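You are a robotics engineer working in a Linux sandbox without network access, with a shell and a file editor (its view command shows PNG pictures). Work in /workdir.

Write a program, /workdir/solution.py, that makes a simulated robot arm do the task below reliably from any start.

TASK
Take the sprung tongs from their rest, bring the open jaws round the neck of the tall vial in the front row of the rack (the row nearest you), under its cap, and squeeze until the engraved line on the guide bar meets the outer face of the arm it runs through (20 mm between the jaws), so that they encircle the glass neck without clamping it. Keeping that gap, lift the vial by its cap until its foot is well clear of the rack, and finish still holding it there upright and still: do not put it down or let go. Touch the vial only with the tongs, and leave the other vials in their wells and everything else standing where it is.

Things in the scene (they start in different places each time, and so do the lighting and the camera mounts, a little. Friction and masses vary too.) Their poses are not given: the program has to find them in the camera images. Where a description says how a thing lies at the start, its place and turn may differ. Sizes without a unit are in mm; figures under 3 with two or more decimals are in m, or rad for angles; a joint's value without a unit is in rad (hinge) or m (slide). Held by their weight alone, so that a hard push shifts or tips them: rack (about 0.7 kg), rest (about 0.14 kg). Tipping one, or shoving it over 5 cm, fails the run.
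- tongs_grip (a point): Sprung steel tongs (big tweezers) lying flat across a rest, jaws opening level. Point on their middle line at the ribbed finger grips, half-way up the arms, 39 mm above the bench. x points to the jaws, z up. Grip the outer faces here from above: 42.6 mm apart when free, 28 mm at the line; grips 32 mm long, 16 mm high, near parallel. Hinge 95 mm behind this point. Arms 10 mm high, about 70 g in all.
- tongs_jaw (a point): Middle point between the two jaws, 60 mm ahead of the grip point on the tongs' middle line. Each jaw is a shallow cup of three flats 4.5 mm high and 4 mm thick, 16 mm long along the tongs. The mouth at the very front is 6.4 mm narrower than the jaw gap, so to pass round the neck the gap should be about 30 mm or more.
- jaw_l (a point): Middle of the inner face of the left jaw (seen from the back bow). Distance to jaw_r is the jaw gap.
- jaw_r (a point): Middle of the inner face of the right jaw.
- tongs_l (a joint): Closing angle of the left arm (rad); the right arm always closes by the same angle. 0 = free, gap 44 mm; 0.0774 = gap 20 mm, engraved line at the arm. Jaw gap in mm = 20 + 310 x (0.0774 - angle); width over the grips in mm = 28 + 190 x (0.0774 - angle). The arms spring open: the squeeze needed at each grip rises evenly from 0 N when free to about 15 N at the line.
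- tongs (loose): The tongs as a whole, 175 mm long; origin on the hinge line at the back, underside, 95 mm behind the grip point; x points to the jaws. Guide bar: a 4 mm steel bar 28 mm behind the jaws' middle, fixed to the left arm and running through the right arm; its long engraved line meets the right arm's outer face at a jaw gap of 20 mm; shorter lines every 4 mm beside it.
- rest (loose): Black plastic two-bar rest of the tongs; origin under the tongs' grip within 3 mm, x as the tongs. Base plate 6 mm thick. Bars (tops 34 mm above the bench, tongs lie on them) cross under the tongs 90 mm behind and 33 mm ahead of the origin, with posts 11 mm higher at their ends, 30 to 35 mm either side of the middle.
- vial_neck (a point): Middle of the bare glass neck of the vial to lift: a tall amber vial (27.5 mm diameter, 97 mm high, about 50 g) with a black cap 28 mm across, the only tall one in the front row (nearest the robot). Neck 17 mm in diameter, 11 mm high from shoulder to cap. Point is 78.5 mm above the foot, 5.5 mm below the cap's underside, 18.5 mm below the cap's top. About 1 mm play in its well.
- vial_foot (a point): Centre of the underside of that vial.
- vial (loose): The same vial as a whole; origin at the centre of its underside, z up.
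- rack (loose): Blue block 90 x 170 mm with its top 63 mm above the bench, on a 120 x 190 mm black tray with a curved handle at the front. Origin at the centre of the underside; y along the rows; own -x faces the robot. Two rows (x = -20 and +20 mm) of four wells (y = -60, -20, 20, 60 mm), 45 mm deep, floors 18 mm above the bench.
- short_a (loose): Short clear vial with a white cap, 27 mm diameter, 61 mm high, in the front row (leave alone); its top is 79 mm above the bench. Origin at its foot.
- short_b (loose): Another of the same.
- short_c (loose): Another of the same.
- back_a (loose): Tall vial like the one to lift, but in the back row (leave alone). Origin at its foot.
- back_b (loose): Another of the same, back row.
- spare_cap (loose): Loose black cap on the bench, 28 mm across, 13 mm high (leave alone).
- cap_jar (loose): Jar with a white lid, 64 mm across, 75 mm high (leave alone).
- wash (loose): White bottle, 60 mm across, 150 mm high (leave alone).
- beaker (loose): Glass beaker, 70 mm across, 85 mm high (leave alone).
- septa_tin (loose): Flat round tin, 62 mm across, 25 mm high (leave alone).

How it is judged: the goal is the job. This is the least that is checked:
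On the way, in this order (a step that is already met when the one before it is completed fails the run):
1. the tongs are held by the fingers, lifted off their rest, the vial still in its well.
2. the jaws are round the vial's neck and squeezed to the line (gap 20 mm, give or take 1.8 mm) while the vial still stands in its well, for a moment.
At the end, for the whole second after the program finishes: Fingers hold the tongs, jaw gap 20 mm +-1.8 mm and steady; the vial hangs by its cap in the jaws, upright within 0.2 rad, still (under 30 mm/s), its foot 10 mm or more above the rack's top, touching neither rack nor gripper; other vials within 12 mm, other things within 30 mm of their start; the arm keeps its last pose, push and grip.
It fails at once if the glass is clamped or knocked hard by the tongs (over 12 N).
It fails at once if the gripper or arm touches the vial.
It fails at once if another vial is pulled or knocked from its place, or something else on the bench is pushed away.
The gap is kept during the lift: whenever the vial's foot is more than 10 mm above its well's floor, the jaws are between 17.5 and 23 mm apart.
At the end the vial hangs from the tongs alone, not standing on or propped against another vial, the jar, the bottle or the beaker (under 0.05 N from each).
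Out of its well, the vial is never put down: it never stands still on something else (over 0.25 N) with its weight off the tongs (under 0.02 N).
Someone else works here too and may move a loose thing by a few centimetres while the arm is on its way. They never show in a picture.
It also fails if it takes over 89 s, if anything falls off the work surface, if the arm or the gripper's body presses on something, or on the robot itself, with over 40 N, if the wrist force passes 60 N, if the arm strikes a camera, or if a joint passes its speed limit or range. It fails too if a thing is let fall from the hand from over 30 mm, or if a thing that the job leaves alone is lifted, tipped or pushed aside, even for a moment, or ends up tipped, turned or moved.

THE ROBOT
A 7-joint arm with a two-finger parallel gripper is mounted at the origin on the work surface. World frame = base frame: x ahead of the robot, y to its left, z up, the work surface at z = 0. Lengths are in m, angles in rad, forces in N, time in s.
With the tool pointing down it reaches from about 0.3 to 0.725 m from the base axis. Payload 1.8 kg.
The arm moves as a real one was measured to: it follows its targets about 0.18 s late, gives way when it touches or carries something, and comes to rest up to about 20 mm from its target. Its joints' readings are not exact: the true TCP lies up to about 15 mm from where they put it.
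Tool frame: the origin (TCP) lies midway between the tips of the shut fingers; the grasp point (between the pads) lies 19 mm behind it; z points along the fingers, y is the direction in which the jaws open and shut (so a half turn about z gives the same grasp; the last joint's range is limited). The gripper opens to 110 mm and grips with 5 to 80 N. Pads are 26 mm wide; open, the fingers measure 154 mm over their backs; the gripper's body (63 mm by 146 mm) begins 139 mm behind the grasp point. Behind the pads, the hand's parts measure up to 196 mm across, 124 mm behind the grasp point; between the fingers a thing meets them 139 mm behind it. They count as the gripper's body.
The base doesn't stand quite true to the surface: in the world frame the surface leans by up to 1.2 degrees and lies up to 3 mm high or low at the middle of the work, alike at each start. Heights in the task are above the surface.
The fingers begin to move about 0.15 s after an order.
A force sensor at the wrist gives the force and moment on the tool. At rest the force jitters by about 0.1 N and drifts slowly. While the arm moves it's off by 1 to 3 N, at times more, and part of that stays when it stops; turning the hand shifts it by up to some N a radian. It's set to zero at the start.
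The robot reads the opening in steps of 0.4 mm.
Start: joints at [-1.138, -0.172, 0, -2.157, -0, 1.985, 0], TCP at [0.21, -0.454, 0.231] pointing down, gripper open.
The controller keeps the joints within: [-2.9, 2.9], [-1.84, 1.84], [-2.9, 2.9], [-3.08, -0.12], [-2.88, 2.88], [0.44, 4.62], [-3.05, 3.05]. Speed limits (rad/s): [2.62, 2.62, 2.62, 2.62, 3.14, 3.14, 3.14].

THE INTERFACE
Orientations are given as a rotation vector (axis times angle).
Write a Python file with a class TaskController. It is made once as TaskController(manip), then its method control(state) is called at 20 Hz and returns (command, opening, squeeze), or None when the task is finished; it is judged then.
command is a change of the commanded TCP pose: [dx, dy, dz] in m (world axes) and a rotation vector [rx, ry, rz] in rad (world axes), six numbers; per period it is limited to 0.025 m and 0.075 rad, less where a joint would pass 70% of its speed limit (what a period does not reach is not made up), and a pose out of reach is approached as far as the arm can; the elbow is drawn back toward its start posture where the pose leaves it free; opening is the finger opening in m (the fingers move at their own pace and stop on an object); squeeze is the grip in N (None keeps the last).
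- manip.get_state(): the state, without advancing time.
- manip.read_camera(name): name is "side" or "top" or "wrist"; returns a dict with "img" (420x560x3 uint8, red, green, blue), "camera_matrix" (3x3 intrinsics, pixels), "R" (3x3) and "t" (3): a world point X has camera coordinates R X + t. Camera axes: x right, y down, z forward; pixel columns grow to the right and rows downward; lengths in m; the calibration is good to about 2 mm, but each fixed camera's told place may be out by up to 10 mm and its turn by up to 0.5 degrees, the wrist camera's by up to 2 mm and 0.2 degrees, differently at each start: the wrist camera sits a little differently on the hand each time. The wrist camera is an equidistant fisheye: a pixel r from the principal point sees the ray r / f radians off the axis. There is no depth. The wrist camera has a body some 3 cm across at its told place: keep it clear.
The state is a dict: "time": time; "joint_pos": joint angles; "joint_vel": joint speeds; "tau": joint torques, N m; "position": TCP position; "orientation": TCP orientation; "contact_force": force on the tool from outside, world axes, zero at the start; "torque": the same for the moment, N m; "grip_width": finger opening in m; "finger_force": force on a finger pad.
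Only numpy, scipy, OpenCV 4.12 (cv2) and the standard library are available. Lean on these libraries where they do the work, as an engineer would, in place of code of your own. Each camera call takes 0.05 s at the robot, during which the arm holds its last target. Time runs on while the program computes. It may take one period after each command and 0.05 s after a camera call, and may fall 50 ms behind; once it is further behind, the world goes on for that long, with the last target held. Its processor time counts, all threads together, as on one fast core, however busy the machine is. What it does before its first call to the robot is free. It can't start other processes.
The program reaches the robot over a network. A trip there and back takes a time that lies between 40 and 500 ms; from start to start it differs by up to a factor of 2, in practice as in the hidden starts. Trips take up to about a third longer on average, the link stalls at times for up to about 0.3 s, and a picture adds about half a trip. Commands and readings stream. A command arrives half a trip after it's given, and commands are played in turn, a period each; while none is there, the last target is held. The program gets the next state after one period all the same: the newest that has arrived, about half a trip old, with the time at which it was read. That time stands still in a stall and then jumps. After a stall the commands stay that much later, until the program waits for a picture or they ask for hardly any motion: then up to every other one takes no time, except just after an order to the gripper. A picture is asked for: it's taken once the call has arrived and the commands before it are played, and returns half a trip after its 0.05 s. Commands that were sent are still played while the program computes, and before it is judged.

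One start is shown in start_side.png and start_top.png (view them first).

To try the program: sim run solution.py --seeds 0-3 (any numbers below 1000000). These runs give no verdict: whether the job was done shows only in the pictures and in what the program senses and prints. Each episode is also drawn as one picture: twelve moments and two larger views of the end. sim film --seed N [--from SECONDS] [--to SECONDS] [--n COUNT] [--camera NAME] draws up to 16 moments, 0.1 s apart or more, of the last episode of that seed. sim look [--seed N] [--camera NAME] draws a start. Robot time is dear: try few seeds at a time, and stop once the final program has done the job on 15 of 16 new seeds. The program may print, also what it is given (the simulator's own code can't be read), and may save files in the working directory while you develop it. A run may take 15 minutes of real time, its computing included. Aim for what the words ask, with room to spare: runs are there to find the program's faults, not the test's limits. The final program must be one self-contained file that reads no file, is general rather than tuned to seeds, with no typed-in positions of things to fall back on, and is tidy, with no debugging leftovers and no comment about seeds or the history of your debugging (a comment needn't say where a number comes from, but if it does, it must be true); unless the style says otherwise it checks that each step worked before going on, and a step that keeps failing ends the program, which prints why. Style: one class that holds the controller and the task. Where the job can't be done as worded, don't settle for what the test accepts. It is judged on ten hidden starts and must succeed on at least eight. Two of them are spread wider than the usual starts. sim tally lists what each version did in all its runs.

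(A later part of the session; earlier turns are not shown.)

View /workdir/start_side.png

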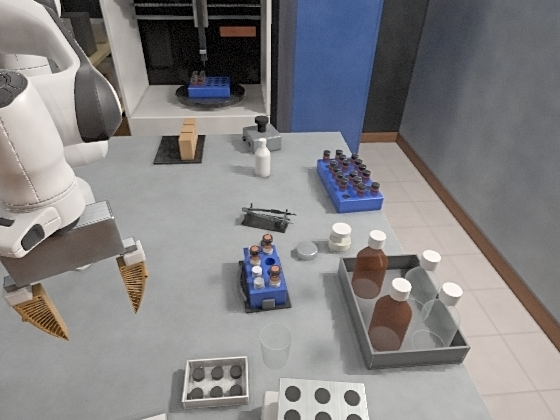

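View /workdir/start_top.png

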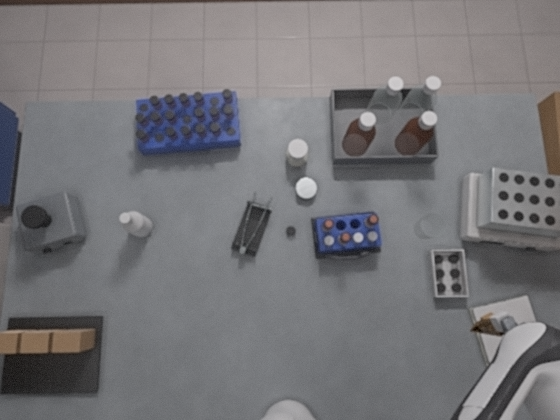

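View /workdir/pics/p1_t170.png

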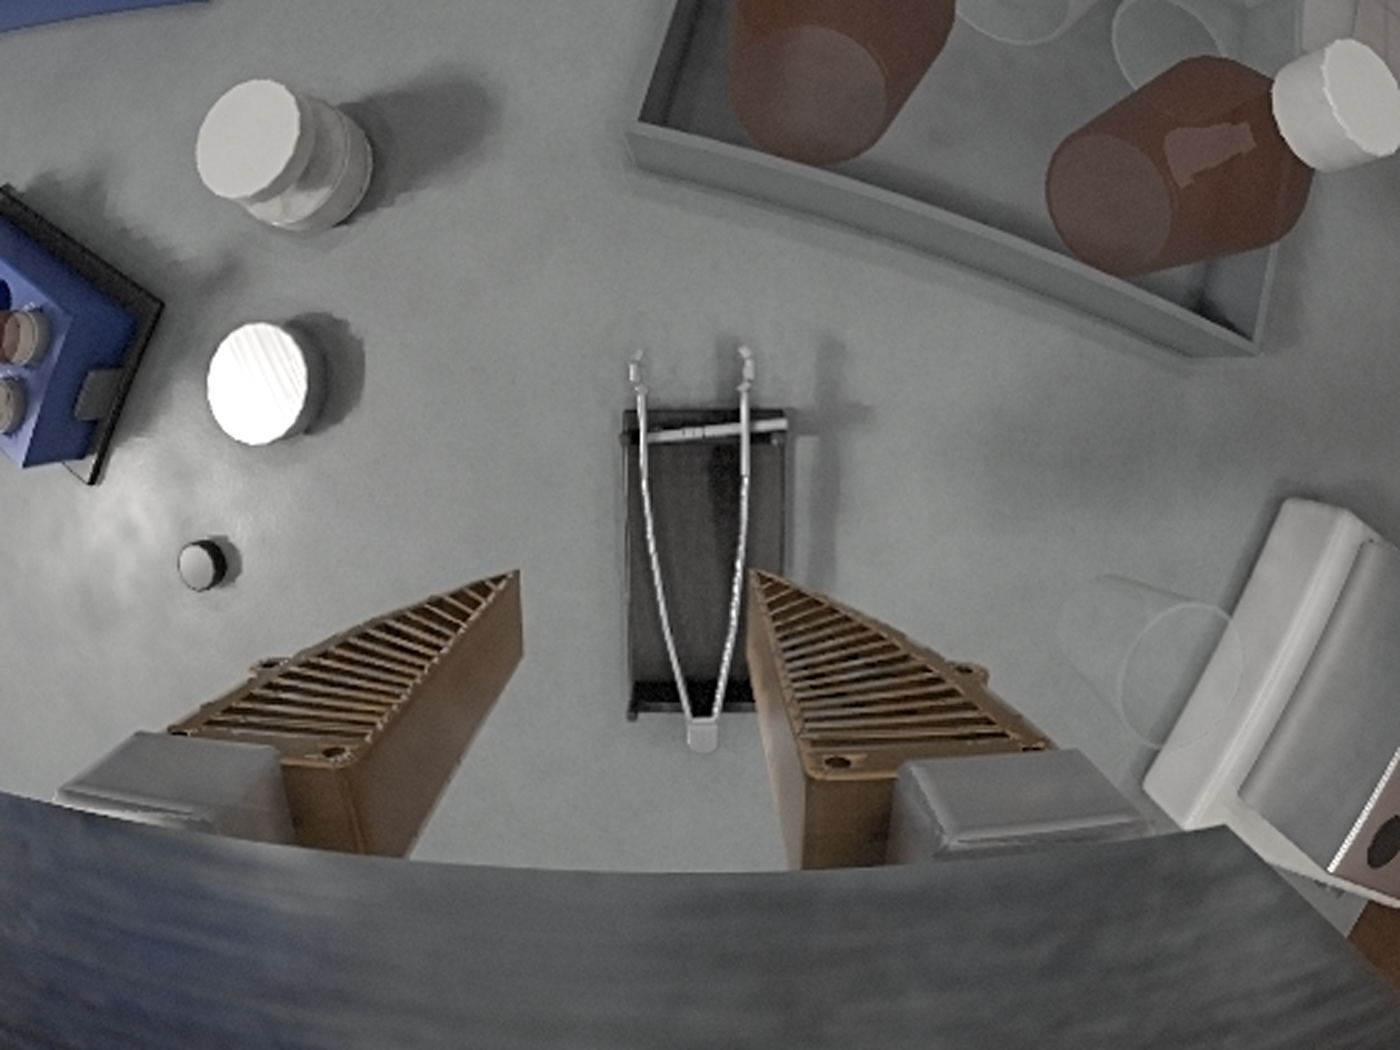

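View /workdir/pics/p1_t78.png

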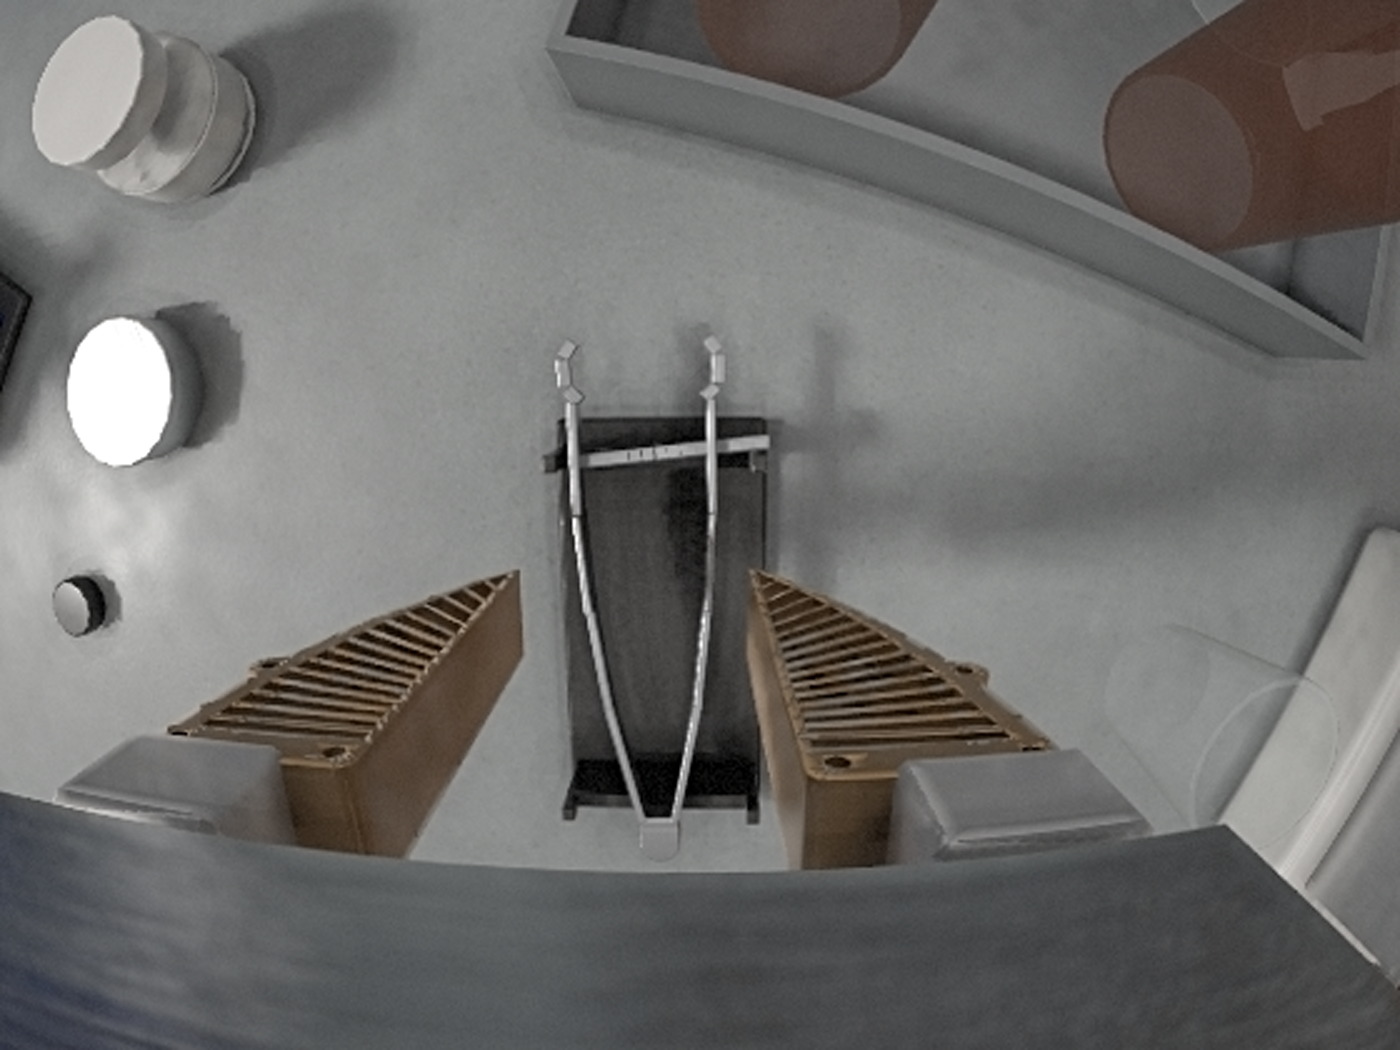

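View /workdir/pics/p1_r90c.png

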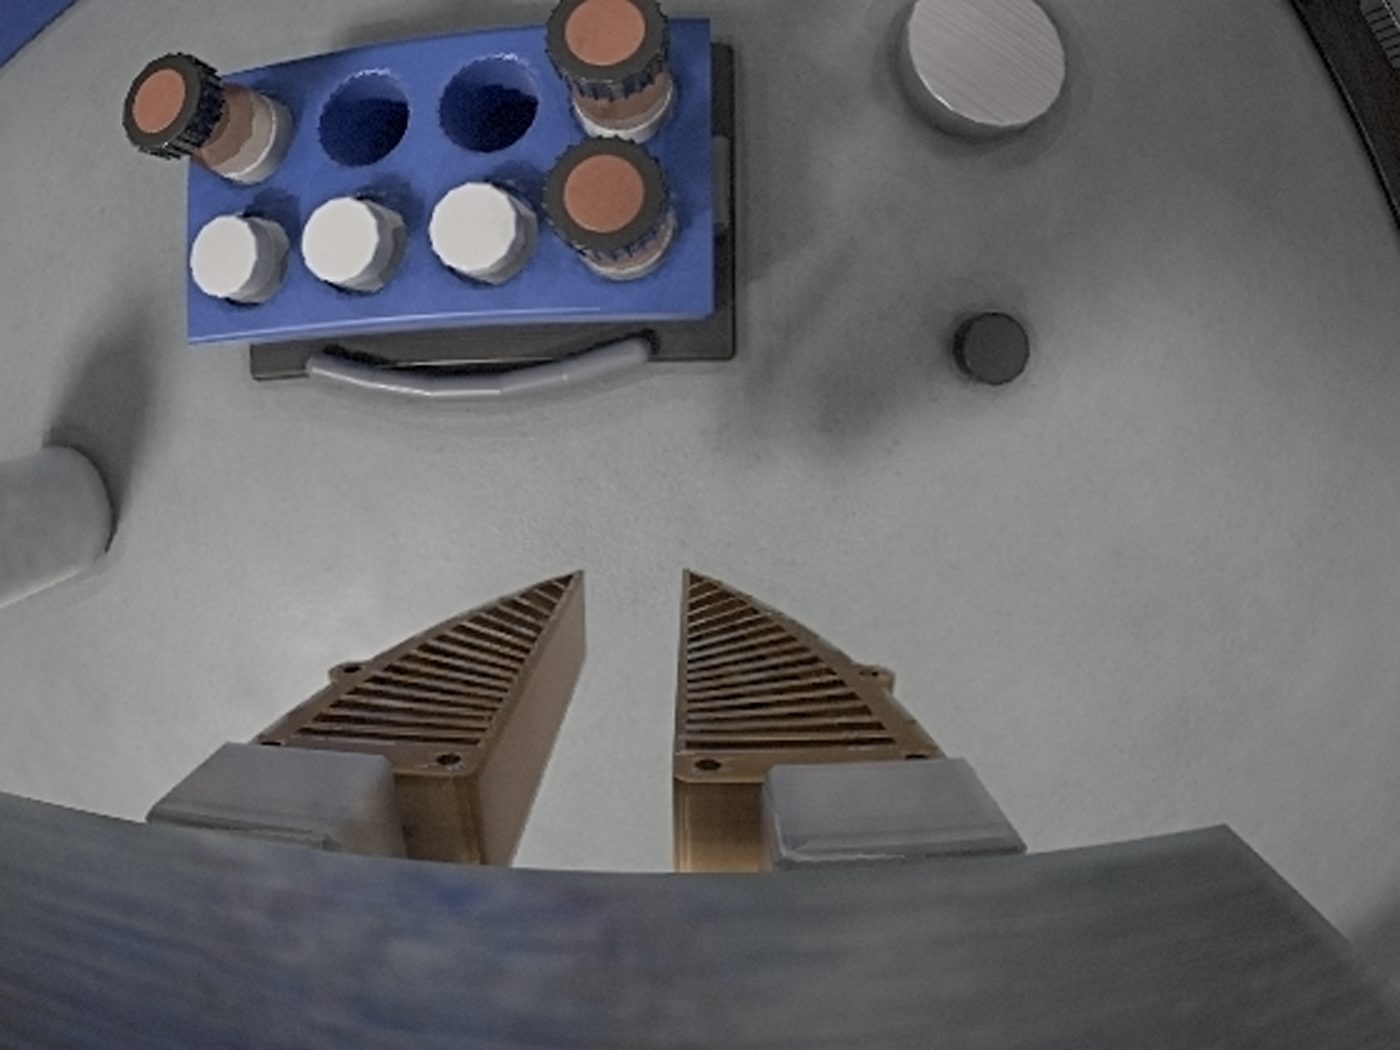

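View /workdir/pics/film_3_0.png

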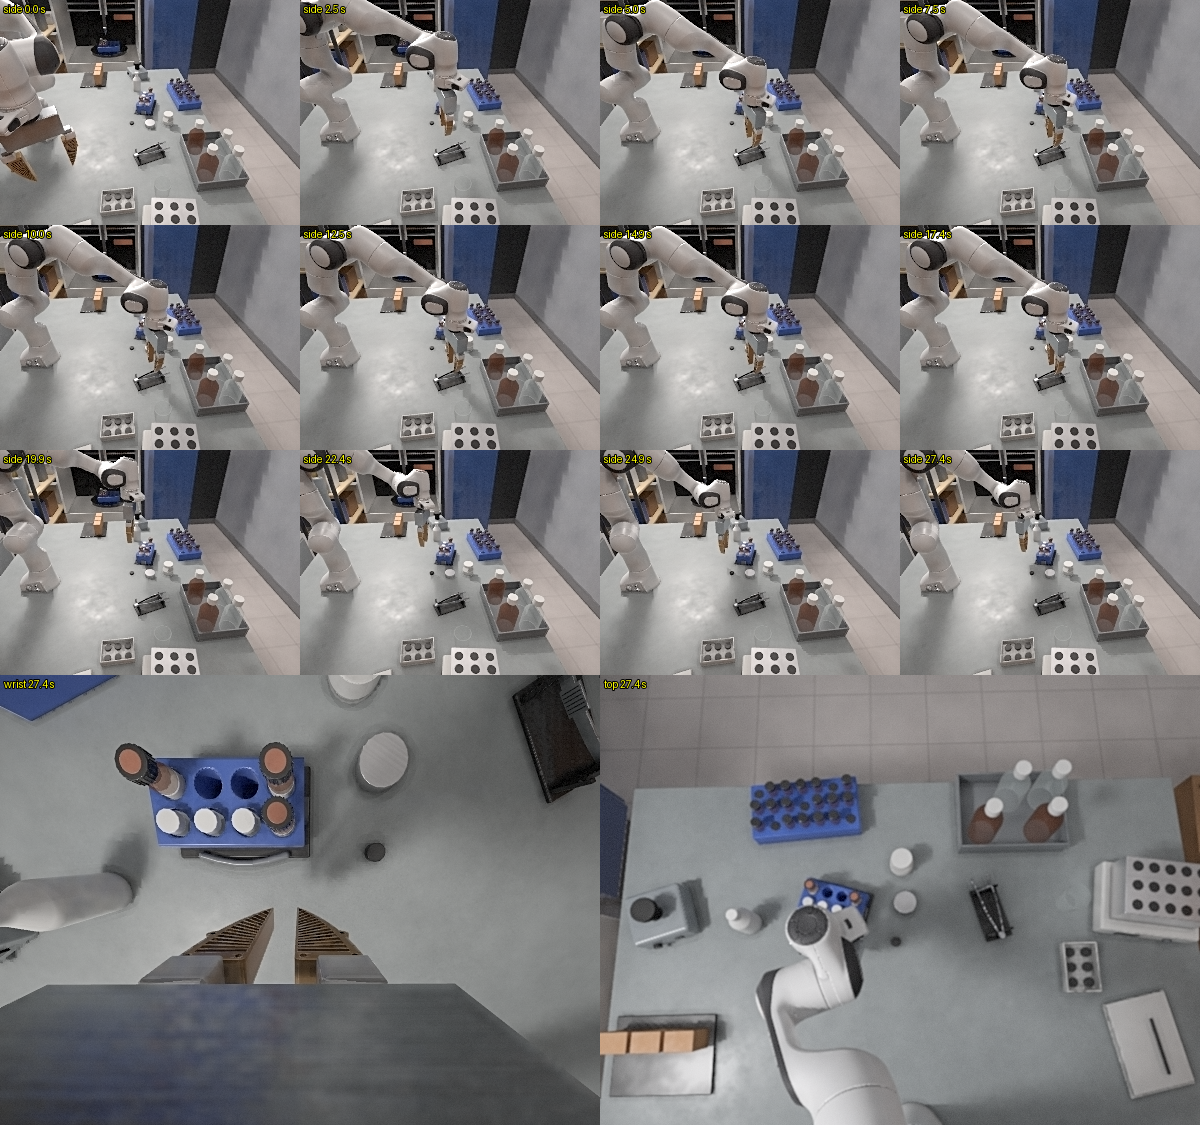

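```bash
cd /workdir; cat > lib.py <<'E'
import numpy as np,cv2,pickle
from scipy.spatial.transform import Rotation as Ro
np.set_printoptions(precision=4,suppress=True,linewidth=200)
def proj(c,P):
    X=P@c['R'].T+c['t'];r=np.hypot(X[...,0],X[...,1]);k=np.arctan2(r,X[...,2])/np.maximum(r,1e-9);K=c['camera_matrix']
    return np.stack([K[0,0]*k*X[...,0]+K[0,2],K[1,1]*k*X[...,1]+K[1,2]],-1)
def ray(c,u):
    K=c['camera_matrix'];d=(np.asarray(u,float)-K[:2,2])/K[0,0];a=np.linalg.norm(d,axis=-1,keepdims=True)
    return np.concatenate([d*np.sinc(a/np.pi),np.cos(a)],-1)@c['R']
def cen(c): return -c['R'].T@c['t']
def hit(c,u,z):
    d=ray(c,u);o=cen(c);return o+d*((z-o[2])/d[...,2:])
def rect(c,o,R,xr,yr,res,grid=10):
    xs=np.arange(xr[0],xr[1],res);ys=np.arange(yr[1],yr[0],-res);X,Y=np.meshgrid(xs,ys)
    u=proj(c,np.stack([X,Y,0*X],-1)*1e-3@R.T+o).astype('f4')
    im=cv2.remap(c['img'],u[...,0],u[...,1],cv2.INTER_CUBIC)[...,::-1].copy()
    for x in range(-200,200,grid):
        for y in range(-100,100,grid):
            p=(int(round((x-xr[0])/res)),int(round((yr[1]-y)/res)));cv2.circle(im,p,1,(0,0,255) if x and y else (0,255,255),-1)
    return im
E
cat > a1.py <<'E'
from lib import *
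log,pics=pickle.load(open('d/p1.pkl','rb'));P={t:c for t,c,s in pics}
def tri(cs,us):
    A=0;b=0
    for c,u in zip(cs,us):
        d=ray(c,(np.array(u)+.5)/2.5-.5);M=np.eye(3)-np.outer(d,d);A=A+M;b=b+M@cen(c)
    return np.linalg.solve(A,b)
print(tri([P['t170'],P['t78']],[(703,751),(659,858)]),tri([P['t170'],P['t78']],[(788,423),(769,441)]))
c=P['t78'];f=lambda u:(np.array(u)+.5)/2.5-.5
for z in(.035,.04,.044,.05):
    b=hit(c,f((659,858)),z);j=(hit(c,f((562,372)),z-.003)+hit(c,f((718,369)),z-.003))/2;print(z,np.linalg.norm((j-b)[:2]),np.linalg.norm(hit(c,f((562,372)),z-.003)-hit(c,f((718,369)),z-.003)))
z=.044;b=hit(c,f((659,858)),z);j=(hit(c,f((562,372)),z-.003)+hit(c,f((718,369)),z-.003))/2
yaw=np.arctan2(*(j-b)[1::-1]);R=Ro.from_euler('z',yaw).as_matrix();o=j-R[:,0]*.06;o[2]=z;print(o,yaw)
cv2.imwrite('pics/m.png',rect(c,o,R,(-115,80),(-45,40),.11))
E
python3 a1.py
```

View /workdir/pics/m.png

```text
[ 0.4898 -0.2655  0.0576] [ 0.6389 -0.256   0.0692]
0.035 0.18127156786708287 0.0510162533314109
0.04 0.1778228134704581 0.05005672608657072
0.044 0.1750638100081394 0.04928910429069856
0.05 0.17092530491184285 0.04813767159689029
[ 0.59   -0.2307  0.044 ] 0.3147657231713791
```

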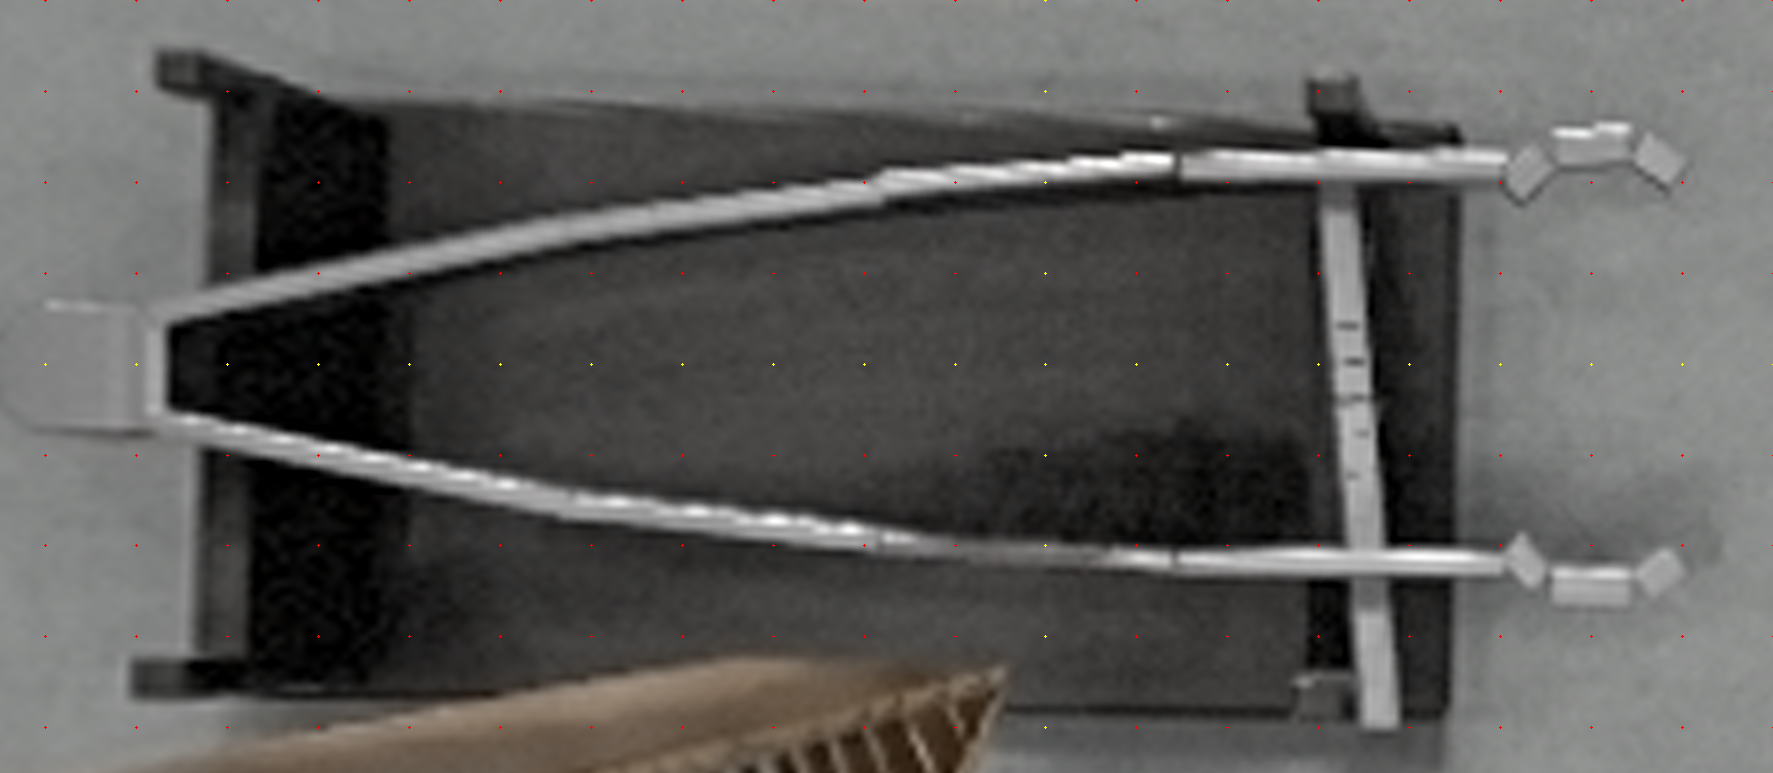

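```bash
cd /workdir; cat > a2.py <<'E'
from lib import *
log,pics=pickle.load(open('d/p1.pkl','rb'));P={t:c for t,c,s in pics}
c=P['t78'];f=lambda u:(np.array(u)+.5)/2.5-.5
z=.052;b=hit(c,f((659,858)),z);j=(hit(c,f((562,372)),z-.003)+hit(c,f((718,369)),z-.003))/2
yaw=np.arctan2(*(j-b)[1::-1]);R=Ro.from_euler('z',yaw).as_matrix();o=j-R[:,0]*.0593;o[2]=z;print(o,yaw)
for t,c,st in pics:
    Rt=Ro.from_rotvec(st['orientation']).as_matrix();print(Ro.from_matrix(Rt.T@c['R'].T).as_rotvec(), Rt.T@(cen(c)-st['position']))
c=P['r90c']
for z in (.06,.07,.075,.08):
    q=hit(c,f([(189,343),(711,313),(710,19)]),z);print(z,np.linalg.norm(np.diff(q,axis=0),axis=1),np.arctan2(*(q[0]-q[1])[1::-1])-np.pi/2,hit(c,f((604,192)),z+.052))
E
python3 a2.py
```

```text
[ 0.5909 -0.231   0.052 ] 0.3148011093258271
[-0.1531 -0.1564  1.5666] [ 0.0647  0.0172 -0.2213]
[-0.1537 -0.1563  1.5666] [ 0.0647  0.0173 -0.2213]
[-0.1551 -0.1561  1.5661] [ 0.0647  0.0173 -0.2212]
[-0.1552 -0.1561  1.5662] [ 0.0647  0.0173 -0.2212]
[-0.1555 -0.1553  1.5661] [ 0.0647  0.0173 -0.2212]
[-0.1553 -0.1556  1.5662] [ 0.0647  0.0173 -0.2212]
[-0.1552 -0.1561  1.5662] [ 0.0647  0.0173 -0.2212]
[-0.1552 -0.1561  1.5662] [ 0.0647  0.0173 -0.2212]
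0.06 [0.1777 0.095 ] -0.27513243361124196 [0.561  0.1476 0.112 ]
0.07 [0.1704 0.0911] -0.27513243361124173 [0.5587 0.1471 0.122 ]
0.075 [0.1668 0.0892] -0.27513243361124196 [0.5576 0.1469 0.127 ]
0.08 [0.1632 0.0872] -0.27513243361124196 [0.5564 0.1467 0.132 ]
```

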